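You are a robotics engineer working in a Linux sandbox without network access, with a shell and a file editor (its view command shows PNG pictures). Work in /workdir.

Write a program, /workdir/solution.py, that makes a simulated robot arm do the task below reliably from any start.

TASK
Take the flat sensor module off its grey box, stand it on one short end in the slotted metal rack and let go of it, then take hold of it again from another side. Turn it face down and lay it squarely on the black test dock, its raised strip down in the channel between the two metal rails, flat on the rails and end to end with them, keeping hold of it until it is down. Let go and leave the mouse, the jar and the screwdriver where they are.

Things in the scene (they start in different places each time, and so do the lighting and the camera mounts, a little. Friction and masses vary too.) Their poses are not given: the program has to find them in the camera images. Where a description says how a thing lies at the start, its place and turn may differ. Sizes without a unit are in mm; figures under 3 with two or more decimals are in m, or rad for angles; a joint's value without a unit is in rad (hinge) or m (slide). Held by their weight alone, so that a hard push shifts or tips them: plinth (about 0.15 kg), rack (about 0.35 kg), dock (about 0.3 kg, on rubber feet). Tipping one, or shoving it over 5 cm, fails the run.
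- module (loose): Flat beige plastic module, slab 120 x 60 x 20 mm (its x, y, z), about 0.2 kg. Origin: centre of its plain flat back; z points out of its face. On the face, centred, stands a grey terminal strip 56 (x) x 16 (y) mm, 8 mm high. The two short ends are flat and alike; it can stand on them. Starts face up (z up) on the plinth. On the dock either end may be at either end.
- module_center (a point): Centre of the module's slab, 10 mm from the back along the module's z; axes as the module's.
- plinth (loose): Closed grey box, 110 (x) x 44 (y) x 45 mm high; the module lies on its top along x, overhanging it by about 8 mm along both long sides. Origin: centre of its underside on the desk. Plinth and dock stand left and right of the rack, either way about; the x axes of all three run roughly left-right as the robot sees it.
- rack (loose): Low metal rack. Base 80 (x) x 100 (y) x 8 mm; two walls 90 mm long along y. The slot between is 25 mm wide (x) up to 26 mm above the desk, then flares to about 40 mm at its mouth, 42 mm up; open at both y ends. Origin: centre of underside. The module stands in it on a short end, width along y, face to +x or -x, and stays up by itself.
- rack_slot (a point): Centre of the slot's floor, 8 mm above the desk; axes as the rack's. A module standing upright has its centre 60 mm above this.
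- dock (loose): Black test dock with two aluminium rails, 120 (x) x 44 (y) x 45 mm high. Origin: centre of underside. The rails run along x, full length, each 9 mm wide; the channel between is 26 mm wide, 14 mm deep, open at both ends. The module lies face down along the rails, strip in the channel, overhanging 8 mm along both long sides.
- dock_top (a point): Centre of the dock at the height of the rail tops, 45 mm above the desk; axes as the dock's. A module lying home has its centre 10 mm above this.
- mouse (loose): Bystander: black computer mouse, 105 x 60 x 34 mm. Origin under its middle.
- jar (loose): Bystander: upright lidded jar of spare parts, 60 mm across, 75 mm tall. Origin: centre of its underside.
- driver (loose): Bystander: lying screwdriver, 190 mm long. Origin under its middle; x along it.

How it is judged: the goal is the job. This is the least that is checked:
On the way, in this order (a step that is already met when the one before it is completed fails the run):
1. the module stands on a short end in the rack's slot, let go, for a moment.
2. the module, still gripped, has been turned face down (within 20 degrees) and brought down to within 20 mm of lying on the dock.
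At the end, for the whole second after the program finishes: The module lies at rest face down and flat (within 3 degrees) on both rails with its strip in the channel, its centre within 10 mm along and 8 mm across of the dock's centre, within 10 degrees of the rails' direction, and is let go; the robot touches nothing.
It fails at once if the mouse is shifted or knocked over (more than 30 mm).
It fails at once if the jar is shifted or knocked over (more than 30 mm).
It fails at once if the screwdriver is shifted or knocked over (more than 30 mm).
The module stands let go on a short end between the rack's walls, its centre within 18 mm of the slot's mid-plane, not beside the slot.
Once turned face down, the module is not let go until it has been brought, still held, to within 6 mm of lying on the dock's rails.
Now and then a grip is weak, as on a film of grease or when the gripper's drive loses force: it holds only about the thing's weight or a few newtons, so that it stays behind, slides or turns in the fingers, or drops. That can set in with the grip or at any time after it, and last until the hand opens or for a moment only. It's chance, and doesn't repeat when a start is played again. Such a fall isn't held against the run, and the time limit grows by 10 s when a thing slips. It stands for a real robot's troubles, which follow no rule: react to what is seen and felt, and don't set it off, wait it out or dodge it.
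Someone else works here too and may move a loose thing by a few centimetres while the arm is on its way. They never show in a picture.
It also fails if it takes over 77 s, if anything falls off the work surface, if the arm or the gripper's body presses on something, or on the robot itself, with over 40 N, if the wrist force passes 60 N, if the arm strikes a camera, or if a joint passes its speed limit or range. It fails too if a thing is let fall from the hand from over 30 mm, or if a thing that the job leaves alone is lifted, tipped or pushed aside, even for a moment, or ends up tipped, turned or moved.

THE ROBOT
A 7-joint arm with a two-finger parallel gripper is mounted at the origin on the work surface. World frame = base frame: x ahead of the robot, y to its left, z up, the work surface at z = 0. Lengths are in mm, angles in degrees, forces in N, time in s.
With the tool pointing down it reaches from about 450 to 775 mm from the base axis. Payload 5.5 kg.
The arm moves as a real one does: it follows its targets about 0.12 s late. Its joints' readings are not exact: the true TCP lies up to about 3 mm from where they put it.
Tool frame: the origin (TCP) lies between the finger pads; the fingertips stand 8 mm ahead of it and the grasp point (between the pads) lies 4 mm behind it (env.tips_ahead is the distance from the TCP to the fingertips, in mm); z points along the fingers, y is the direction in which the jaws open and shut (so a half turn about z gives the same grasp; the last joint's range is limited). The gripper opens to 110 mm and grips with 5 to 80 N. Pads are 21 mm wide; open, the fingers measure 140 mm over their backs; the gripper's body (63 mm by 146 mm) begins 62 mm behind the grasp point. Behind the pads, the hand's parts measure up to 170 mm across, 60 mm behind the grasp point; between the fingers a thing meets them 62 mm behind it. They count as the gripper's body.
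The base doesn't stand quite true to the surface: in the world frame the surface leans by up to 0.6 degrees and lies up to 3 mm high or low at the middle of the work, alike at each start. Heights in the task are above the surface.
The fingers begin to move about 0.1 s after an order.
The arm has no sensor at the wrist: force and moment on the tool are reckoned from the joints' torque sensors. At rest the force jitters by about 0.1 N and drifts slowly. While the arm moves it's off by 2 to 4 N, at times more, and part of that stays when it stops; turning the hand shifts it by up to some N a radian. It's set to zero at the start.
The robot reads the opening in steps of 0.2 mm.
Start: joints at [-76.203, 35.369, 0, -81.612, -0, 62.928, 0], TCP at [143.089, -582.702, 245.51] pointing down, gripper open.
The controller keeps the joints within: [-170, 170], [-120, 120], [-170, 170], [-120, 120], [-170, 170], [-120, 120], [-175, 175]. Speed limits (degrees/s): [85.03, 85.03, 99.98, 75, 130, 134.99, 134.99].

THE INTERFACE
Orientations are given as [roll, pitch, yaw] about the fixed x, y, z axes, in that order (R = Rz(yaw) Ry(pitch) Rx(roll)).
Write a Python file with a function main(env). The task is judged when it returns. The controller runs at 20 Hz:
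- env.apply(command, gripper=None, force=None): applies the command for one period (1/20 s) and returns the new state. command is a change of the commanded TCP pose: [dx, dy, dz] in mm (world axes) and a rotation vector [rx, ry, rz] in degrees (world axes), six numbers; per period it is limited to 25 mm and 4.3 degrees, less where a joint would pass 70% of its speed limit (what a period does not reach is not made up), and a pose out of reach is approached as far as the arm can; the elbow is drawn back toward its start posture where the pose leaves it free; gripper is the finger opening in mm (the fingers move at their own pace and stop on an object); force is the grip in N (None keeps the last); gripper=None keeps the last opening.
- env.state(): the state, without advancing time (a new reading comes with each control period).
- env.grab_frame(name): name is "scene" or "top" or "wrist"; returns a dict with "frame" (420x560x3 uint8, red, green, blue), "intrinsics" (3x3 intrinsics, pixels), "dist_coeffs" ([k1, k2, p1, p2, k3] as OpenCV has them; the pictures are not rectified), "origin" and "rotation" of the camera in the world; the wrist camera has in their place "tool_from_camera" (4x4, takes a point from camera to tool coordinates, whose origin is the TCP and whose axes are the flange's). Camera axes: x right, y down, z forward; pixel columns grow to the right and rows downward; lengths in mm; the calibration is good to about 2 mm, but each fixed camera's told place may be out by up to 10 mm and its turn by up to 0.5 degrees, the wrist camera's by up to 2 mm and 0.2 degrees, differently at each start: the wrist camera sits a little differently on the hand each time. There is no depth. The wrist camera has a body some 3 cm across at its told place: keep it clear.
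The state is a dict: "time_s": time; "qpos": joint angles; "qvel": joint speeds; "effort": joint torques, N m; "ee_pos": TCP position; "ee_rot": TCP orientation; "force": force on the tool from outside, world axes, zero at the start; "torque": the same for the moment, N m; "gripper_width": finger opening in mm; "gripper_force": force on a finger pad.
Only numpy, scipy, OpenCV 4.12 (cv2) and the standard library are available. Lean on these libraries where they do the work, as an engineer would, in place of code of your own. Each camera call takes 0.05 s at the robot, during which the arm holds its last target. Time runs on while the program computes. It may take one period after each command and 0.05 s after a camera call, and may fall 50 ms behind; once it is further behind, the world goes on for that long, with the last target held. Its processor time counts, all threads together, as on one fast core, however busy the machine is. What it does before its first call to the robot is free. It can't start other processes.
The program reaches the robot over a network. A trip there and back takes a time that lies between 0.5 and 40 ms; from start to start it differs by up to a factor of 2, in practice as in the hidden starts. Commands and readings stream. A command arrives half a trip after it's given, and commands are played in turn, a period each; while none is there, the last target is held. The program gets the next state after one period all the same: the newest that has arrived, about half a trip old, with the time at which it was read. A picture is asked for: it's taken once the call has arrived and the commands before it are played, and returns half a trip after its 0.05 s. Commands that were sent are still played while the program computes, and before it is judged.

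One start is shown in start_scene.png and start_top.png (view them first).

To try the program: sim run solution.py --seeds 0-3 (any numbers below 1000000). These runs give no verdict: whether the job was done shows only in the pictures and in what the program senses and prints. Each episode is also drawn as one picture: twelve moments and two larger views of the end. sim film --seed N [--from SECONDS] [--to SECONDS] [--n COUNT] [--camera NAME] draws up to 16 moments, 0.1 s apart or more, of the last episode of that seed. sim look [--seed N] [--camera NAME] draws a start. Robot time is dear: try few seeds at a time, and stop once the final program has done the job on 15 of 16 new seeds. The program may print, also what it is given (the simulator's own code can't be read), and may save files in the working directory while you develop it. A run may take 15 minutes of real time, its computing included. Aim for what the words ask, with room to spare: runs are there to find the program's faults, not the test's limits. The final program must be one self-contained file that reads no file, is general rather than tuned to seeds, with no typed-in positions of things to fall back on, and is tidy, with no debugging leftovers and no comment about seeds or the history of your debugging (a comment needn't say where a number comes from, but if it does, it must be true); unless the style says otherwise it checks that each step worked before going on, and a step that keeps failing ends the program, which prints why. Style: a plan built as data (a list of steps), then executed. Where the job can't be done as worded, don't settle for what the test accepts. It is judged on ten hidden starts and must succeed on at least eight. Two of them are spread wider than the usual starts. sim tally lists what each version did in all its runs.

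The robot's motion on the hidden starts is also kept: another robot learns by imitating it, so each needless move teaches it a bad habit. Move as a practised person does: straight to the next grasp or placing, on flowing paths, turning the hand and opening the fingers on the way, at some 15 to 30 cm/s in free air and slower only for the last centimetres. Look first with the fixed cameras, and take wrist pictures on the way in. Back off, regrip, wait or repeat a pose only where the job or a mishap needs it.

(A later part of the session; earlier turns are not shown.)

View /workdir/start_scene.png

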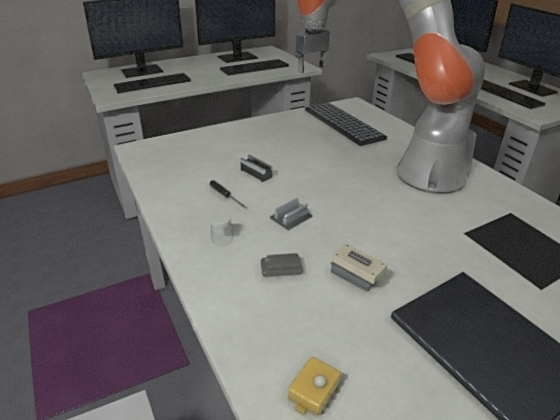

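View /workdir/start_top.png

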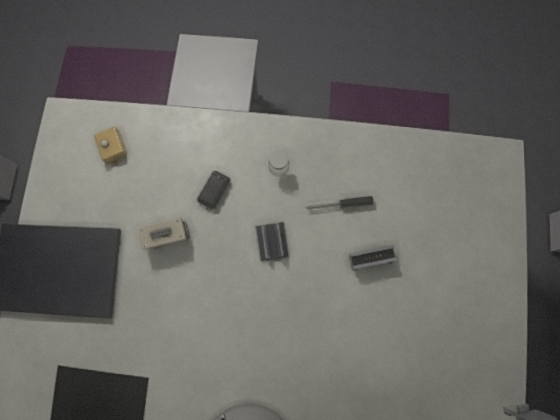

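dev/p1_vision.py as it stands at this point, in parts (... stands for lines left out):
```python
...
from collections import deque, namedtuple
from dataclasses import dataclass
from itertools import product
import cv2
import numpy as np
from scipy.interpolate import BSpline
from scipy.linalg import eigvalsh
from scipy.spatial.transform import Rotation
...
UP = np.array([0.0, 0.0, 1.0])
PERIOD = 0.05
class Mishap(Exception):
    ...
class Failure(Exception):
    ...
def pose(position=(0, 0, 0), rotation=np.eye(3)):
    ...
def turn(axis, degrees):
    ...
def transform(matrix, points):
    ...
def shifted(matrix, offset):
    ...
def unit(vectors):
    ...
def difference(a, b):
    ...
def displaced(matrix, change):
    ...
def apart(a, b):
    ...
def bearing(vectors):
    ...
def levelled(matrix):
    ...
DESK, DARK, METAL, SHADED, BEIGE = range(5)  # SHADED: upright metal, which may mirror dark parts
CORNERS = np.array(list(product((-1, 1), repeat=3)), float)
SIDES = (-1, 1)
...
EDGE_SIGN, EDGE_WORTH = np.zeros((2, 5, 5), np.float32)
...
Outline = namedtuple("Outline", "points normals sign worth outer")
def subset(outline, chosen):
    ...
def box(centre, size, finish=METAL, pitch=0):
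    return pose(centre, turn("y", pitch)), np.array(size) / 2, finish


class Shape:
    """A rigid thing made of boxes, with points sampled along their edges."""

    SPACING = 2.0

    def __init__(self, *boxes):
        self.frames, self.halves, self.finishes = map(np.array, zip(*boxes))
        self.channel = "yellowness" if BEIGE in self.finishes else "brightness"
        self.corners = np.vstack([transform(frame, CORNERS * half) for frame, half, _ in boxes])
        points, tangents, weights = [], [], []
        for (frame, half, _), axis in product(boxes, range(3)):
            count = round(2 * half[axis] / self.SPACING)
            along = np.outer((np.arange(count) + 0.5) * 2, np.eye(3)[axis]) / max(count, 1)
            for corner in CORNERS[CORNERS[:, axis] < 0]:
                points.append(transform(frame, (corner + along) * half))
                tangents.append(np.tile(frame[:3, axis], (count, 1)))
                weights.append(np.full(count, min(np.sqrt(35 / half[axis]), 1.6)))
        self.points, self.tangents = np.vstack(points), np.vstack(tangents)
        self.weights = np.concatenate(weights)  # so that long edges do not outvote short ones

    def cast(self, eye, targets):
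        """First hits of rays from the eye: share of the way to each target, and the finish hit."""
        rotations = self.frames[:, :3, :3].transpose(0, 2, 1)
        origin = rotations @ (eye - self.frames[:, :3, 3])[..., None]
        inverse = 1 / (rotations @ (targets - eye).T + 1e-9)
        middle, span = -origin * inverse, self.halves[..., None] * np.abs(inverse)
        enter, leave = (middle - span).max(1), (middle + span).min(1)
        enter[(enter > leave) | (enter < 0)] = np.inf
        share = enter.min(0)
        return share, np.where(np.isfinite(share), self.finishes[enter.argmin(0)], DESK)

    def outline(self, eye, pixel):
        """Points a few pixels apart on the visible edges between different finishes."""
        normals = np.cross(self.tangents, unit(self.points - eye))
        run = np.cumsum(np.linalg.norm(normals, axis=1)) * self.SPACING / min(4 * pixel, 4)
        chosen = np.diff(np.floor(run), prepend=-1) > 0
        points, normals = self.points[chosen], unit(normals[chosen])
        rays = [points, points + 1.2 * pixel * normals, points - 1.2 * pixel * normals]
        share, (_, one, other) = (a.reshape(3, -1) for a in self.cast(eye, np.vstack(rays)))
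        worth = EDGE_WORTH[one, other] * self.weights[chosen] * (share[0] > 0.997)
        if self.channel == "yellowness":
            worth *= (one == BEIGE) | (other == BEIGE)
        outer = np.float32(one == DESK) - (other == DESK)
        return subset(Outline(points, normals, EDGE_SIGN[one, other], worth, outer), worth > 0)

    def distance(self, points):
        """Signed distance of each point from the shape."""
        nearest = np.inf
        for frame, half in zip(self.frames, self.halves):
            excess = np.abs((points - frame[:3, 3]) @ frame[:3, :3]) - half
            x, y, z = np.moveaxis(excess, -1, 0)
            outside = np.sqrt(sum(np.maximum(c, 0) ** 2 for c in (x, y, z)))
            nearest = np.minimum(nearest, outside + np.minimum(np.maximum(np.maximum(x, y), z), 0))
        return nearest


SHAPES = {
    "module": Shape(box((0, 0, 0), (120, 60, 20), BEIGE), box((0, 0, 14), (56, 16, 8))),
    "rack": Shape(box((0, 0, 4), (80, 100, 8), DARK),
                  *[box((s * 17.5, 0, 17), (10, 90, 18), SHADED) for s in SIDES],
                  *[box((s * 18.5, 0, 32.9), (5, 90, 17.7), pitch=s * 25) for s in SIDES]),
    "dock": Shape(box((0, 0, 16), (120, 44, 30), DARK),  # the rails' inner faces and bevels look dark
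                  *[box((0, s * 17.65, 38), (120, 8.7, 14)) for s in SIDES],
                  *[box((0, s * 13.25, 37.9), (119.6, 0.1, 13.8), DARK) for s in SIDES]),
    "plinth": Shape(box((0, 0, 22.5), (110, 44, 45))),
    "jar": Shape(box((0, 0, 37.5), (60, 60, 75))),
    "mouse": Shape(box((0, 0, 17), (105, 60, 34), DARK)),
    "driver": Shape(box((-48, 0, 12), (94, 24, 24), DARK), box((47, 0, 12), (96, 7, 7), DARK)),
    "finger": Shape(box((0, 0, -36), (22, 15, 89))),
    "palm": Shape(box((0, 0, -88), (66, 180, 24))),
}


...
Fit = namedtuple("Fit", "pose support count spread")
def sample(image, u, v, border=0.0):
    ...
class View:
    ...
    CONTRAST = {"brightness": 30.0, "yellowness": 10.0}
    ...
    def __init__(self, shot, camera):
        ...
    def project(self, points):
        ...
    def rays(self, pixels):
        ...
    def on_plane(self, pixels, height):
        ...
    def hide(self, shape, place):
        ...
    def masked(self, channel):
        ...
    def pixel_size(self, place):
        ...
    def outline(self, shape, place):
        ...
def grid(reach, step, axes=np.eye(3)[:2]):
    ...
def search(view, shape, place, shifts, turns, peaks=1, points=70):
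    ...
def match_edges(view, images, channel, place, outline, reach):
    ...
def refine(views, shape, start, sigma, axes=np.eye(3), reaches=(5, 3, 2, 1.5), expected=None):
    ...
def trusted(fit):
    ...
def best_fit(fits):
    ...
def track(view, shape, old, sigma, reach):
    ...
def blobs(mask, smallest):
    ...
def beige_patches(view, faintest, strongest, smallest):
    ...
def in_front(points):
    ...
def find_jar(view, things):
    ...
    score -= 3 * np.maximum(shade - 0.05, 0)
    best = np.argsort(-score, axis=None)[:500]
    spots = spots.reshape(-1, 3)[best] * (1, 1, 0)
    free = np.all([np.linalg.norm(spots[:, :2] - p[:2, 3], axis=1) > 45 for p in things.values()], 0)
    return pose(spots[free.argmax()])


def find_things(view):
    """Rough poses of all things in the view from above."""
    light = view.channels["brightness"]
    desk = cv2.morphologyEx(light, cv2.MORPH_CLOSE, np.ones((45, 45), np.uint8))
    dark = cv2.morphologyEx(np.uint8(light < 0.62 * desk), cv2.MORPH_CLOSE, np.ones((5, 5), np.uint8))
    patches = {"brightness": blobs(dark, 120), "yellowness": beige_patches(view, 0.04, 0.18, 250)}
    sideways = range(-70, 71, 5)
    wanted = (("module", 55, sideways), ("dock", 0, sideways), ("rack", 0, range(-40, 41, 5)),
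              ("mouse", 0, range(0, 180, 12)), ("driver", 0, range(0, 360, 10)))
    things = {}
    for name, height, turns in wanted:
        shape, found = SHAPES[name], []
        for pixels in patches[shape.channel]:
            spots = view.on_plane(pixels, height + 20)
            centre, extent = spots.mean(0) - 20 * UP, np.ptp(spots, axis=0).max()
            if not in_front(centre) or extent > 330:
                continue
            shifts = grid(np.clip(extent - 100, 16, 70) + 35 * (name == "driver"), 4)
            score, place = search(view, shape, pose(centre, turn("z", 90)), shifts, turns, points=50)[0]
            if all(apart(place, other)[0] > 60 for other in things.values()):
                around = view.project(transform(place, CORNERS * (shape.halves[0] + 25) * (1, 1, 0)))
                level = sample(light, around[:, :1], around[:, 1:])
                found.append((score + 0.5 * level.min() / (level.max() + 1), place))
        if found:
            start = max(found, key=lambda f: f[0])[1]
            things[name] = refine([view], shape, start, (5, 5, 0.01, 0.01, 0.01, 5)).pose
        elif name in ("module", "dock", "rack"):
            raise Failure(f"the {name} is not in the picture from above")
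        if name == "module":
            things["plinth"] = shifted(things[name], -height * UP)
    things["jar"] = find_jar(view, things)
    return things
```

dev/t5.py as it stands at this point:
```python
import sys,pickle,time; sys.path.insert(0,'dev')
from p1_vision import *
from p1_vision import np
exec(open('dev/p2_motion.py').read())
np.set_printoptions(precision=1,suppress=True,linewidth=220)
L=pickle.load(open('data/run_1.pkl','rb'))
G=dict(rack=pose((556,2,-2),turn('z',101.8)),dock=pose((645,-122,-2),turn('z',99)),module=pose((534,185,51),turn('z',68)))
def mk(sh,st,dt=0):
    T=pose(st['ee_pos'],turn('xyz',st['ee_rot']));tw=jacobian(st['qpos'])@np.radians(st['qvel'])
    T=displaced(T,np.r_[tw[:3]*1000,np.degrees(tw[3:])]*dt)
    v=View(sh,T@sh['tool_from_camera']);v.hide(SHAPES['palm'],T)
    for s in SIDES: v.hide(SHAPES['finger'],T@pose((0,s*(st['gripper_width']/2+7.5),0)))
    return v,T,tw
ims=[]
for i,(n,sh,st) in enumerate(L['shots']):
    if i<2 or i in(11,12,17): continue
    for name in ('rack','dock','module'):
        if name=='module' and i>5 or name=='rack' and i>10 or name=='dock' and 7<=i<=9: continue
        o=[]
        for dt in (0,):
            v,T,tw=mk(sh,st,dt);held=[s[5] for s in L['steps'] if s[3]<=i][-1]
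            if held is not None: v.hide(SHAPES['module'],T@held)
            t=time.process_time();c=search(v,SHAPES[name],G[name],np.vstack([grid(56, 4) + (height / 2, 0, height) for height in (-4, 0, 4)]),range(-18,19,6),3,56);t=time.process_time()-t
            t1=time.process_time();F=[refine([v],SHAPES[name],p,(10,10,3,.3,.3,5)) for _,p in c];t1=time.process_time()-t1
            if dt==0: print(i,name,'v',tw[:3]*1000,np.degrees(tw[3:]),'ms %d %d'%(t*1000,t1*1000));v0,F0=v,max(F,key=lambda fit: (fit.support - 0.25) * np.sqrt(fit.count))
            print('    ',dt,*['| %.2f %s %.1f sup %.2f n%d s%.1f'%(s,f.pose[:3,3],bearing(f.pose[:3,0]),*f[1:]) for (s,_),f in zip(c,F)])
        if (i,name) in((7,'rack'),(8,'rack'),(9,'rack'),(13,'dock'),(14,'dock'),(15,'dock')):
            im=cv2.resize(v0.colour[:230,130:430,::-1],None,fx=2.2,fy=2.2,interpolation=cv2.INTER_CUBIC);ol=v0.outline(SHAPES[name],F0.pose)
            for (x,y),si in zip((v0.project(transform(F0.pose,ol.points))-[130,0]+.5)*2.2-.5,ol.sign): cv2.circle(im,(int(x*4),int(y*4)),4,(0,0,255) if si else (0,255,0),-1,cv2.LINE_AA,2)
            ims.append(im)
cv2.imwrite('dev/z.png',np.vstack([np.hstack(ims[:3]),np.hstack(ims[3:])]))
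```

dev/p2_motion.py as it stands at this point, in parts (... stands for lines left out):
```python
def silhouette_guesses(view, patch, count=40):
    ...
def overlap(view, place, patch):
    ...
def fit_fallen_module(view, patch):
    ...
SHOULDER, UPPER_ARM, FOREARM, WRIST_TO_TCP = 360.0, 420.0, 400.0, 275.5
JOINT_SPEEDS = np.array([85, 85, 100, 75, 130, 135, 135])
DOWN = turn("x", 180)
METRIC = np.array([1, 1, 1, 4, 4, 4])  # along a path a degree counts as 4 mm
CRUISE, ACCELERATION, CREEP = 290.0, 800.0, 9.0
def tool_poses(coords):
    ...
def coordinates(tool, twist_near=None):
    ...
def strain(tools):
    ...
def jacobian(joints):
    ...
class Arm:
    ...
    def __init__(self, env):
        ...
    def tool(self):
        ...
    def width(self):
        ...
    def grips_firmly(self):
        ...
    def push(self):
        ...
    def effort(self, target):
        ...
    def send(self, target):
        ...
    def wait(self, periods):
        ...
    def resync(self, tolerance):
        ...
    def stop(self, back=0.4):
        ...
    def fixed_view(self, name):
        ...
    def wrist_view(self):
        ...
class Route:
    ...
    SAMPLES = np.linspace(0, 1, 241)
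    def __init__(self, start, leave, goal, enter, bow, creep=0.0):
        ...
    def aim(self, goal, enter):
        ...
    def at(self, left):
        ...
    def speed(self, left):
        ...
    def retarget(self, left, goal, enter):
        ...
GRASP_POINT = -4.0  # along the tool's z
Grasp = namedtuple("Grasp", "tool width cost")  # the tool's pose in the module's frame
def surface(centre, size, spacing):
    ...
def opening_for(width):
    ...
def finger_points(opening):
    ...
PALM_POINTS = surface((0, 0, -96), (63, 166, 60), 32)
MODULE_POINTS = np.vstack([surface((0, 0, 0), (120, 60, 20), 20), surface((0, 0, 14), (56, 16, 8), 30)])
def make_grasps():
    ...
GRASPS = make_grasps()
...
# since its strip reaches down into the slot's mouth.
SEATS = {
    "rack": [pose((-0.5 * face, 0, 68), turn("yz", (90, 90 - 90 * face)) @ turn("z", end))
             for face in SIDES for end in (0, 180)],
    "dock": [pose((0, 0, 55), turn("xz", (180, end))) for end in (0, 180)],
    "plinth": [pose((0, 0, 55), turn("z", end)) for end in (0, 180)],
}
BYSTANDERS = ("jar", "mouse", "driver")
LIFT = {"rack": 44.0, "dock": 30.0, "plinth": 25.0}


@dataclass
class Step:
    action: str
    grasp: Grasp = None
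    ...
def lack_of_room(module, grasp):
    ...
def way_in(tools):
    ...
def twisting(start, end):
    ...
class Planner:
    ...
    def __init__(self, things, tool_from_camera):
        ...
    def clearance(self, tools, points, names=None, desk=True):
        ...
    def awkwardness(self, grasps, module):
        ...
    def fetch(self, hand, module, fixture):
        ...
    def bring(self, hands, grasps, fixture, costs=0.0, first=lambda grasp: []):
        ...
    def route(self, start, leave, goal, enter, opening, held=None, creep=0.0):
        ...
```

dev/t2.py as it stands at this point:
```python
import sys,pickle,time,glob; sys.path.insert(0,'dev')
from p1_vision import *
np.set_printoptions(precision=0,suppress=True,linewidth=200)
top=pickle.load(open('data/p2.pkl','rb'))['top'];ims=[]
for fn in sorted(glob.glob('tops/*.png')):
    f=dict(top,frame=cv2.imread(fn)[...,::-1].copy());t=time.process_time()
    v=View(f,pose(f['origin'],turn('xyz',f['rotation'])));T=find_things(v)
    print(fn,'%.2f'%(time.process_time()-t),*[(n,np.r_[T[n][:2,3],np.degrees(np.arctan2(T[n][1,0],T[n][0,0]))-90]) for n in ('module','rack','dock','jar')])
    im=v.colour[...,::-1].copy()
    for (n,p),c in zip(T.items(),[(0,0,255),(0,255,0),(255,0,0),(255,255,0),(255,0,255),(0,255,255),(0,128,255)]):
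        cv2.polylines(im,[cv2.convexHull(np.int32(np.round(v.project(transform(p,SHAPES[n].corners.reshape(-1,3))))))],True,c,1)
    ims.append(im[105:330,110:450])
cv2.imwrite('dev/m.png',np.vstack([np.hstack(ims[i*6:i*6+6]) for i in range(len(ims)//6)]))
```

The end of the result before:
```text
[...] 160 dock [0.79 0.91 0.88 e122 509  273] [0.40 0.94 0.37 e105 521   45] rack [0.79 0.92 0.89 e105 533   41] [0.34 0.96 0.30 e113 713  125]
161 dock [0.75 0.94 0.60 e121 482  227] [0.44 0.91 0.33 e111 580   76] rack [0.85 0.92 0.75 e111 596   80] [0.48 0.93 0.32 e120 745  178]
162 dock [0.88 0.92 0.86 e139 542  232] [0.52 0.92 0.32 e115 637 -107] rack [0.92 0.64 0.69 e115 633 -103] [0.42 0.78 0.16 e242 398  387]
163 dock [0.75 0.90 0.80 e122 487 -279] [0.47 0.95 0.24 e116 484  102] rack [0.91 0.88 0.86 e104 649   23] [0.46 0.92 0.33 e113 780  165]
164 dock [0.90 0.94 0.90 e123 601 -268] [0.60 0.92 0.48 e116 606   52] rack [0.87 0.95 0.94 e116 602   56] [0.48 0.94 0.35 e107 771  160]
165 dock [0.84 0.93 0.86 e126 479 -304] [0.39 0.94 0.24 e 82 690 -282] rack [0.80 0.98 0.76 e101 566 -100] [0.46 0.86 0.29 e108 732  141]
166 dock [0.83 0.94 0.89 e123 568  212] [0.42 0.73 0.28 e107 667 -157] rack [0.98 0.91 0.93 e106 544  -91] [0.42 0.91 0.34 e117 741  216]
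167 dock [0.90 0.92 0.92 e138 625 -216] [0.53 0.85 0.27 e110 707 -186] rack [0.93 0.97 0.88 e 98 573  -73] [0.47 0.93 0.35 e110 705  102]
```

```bash
cd /workdir && python3 - <<'E'
p='dev/p1_vision.py';s=open(p).read()
old=s[s.index("            shifts = grid(np.clip(extent - 100, 16, 70)"):s.index('        elif name in ("module", "dock", "rack"):')]
new='''            shifts = grid(np.clip(extent - 100, 16, 90) + 35 * (name == "driver"), 4)
            score, place = search(view, shape, pose(centre, turn("z", 90)), shifts, turns, points=50)[0]
            if all(apart(place, other)[0] > 60 for other in things.values()):
                fit = refine([view], shape, place, (5, 5, 0.01, 0.01, 0.01, 5), reaches=(5, 3))
                merit = stands_free(view, shape, place) / 2 if name in BYSTANDERS else fit.support
                found.append((score + merit, fit.pose))
        if found:
            things[name] = max(found, key=lambda f: f[0])[1]
'''
s=s.replace(old,new).replace('elif name in ("module", "dock", "rack"):','elif name not in BYSTANDERS:')
s=s.replace('''def find_things(view):''','''def stands_free(view, shape, place):
    """How evenly light the desk is all round a thing: 1 at best."""
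    around = view.project(transform(place, CORNERS * (shape.halves[0] + 25) * (1, 1, 0)))
    level = sample(view.channels["brightness"], around[:, :1], around[:, 1:])
    return level.min() / (level.max() + 1)


def find_things(view):''')
s=s.replace('''    "palm": Shape(box((0, 0, -88), (66, 180, 24))),
}
''','''    "palm": Shape(box((0, 0, -88), (66, 180, 24))),
}
BYSTANDERS = ("jar", "mouse", "driver")
''')
open(p,'w').write(s)
p='dev/p2_motion.py';s=open(p).read()
s=s.replace('BYSTANDERS = ("jar", "mouse", "driver")\n','');open(p,'w').write(s)
p='dev/t2.py';s=open(p).read()
s=s.replace("for fn in sorted(glob.glob('tops/*.png')):","for fn in ['tops/%02d.png'%i for i in range(int(sys.argv[1]),int(sys.argv[2]))]:")
open(p,'w').write(s)
E
OMP_NUM_THREADS=1 python3 dev/t2.py 24 72 | cut -c1-22 | tr '\n' ' '; cp dev/m.png dev/m1.png;OMP_NUM_THREADS=1 python3 dev/t2.py 72 120 >/dev/null; cp dev/m.png dev/m2.png; OMP_NUM_THREADS=1 python3 dev/t2.py 120 168 >/dev/null
```

View /workdir/dev/m1.png

View /workdir/dev/m2.png

View /workdir/dev/m.png

```text
tops/24.png 0.56 ('mod tops/25.png 0.45 ('mod tops/26.png 0.41 ('mod tops/27.png 0.30 ('mod tops/28.png 0.51 ('mod tops/29.png 0.39 ('mod tops/30.png 0.24 ('mod tops/31.png 0.43 ('mod tops/32.png 0.55 ('mod tops/33.png 0.26 ('mod tops/34.png 0.21 ('mod tops/35.png 0.19 ('mod tops/36.png 0.34 ('mod tops/37.png 0.50 ('mod tops/38.png 0.29 ('mod tops/39.png 0.29 ('mod tops/40.png 0.47 ('mod tops/41.png 0.29 ('mod tops/42.png 0.28 ('mod tops/43.png 0.31 ('mod tops/44.png 0.62 ('mod tops/45.png 0.31 ('mod tops/46.png 0.32 ('mod tops/47.png 0.33 ('mod tops/48.png 0.60 ('mod tops/49.png 0.34 ('mod tops/50.png 0.31 ('mod tops/51.png 0.69 ('mod tops/52.png 0.28 ('mod tops/53.png 0.23 ('mod tops/54.png 0.21 ('mod tops/55.png 0.28 ('mod tops/56.png 0.36 ('mod tops/57.png 0.41 ('mod tops/58.png 0.30 ('mod tops/59.png 0.69 ('mod tops/60.png 0.26 ('mod tops/61.png 0.42 ('mod tops/62.png 0.39 ('mod tops/63.png 0.31 ('mod tops/64.png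 0.29 ('mod tops/65.png 0.32 ('mod tops/66.png 0.19 ('mod tops/67.png 0.45 ('mod tops/68.png 0.22 ('mod tops/69.png 0.21 ('mod tops/70.png 0.21 ('mod tops/71.png 0.49 ('mod
```

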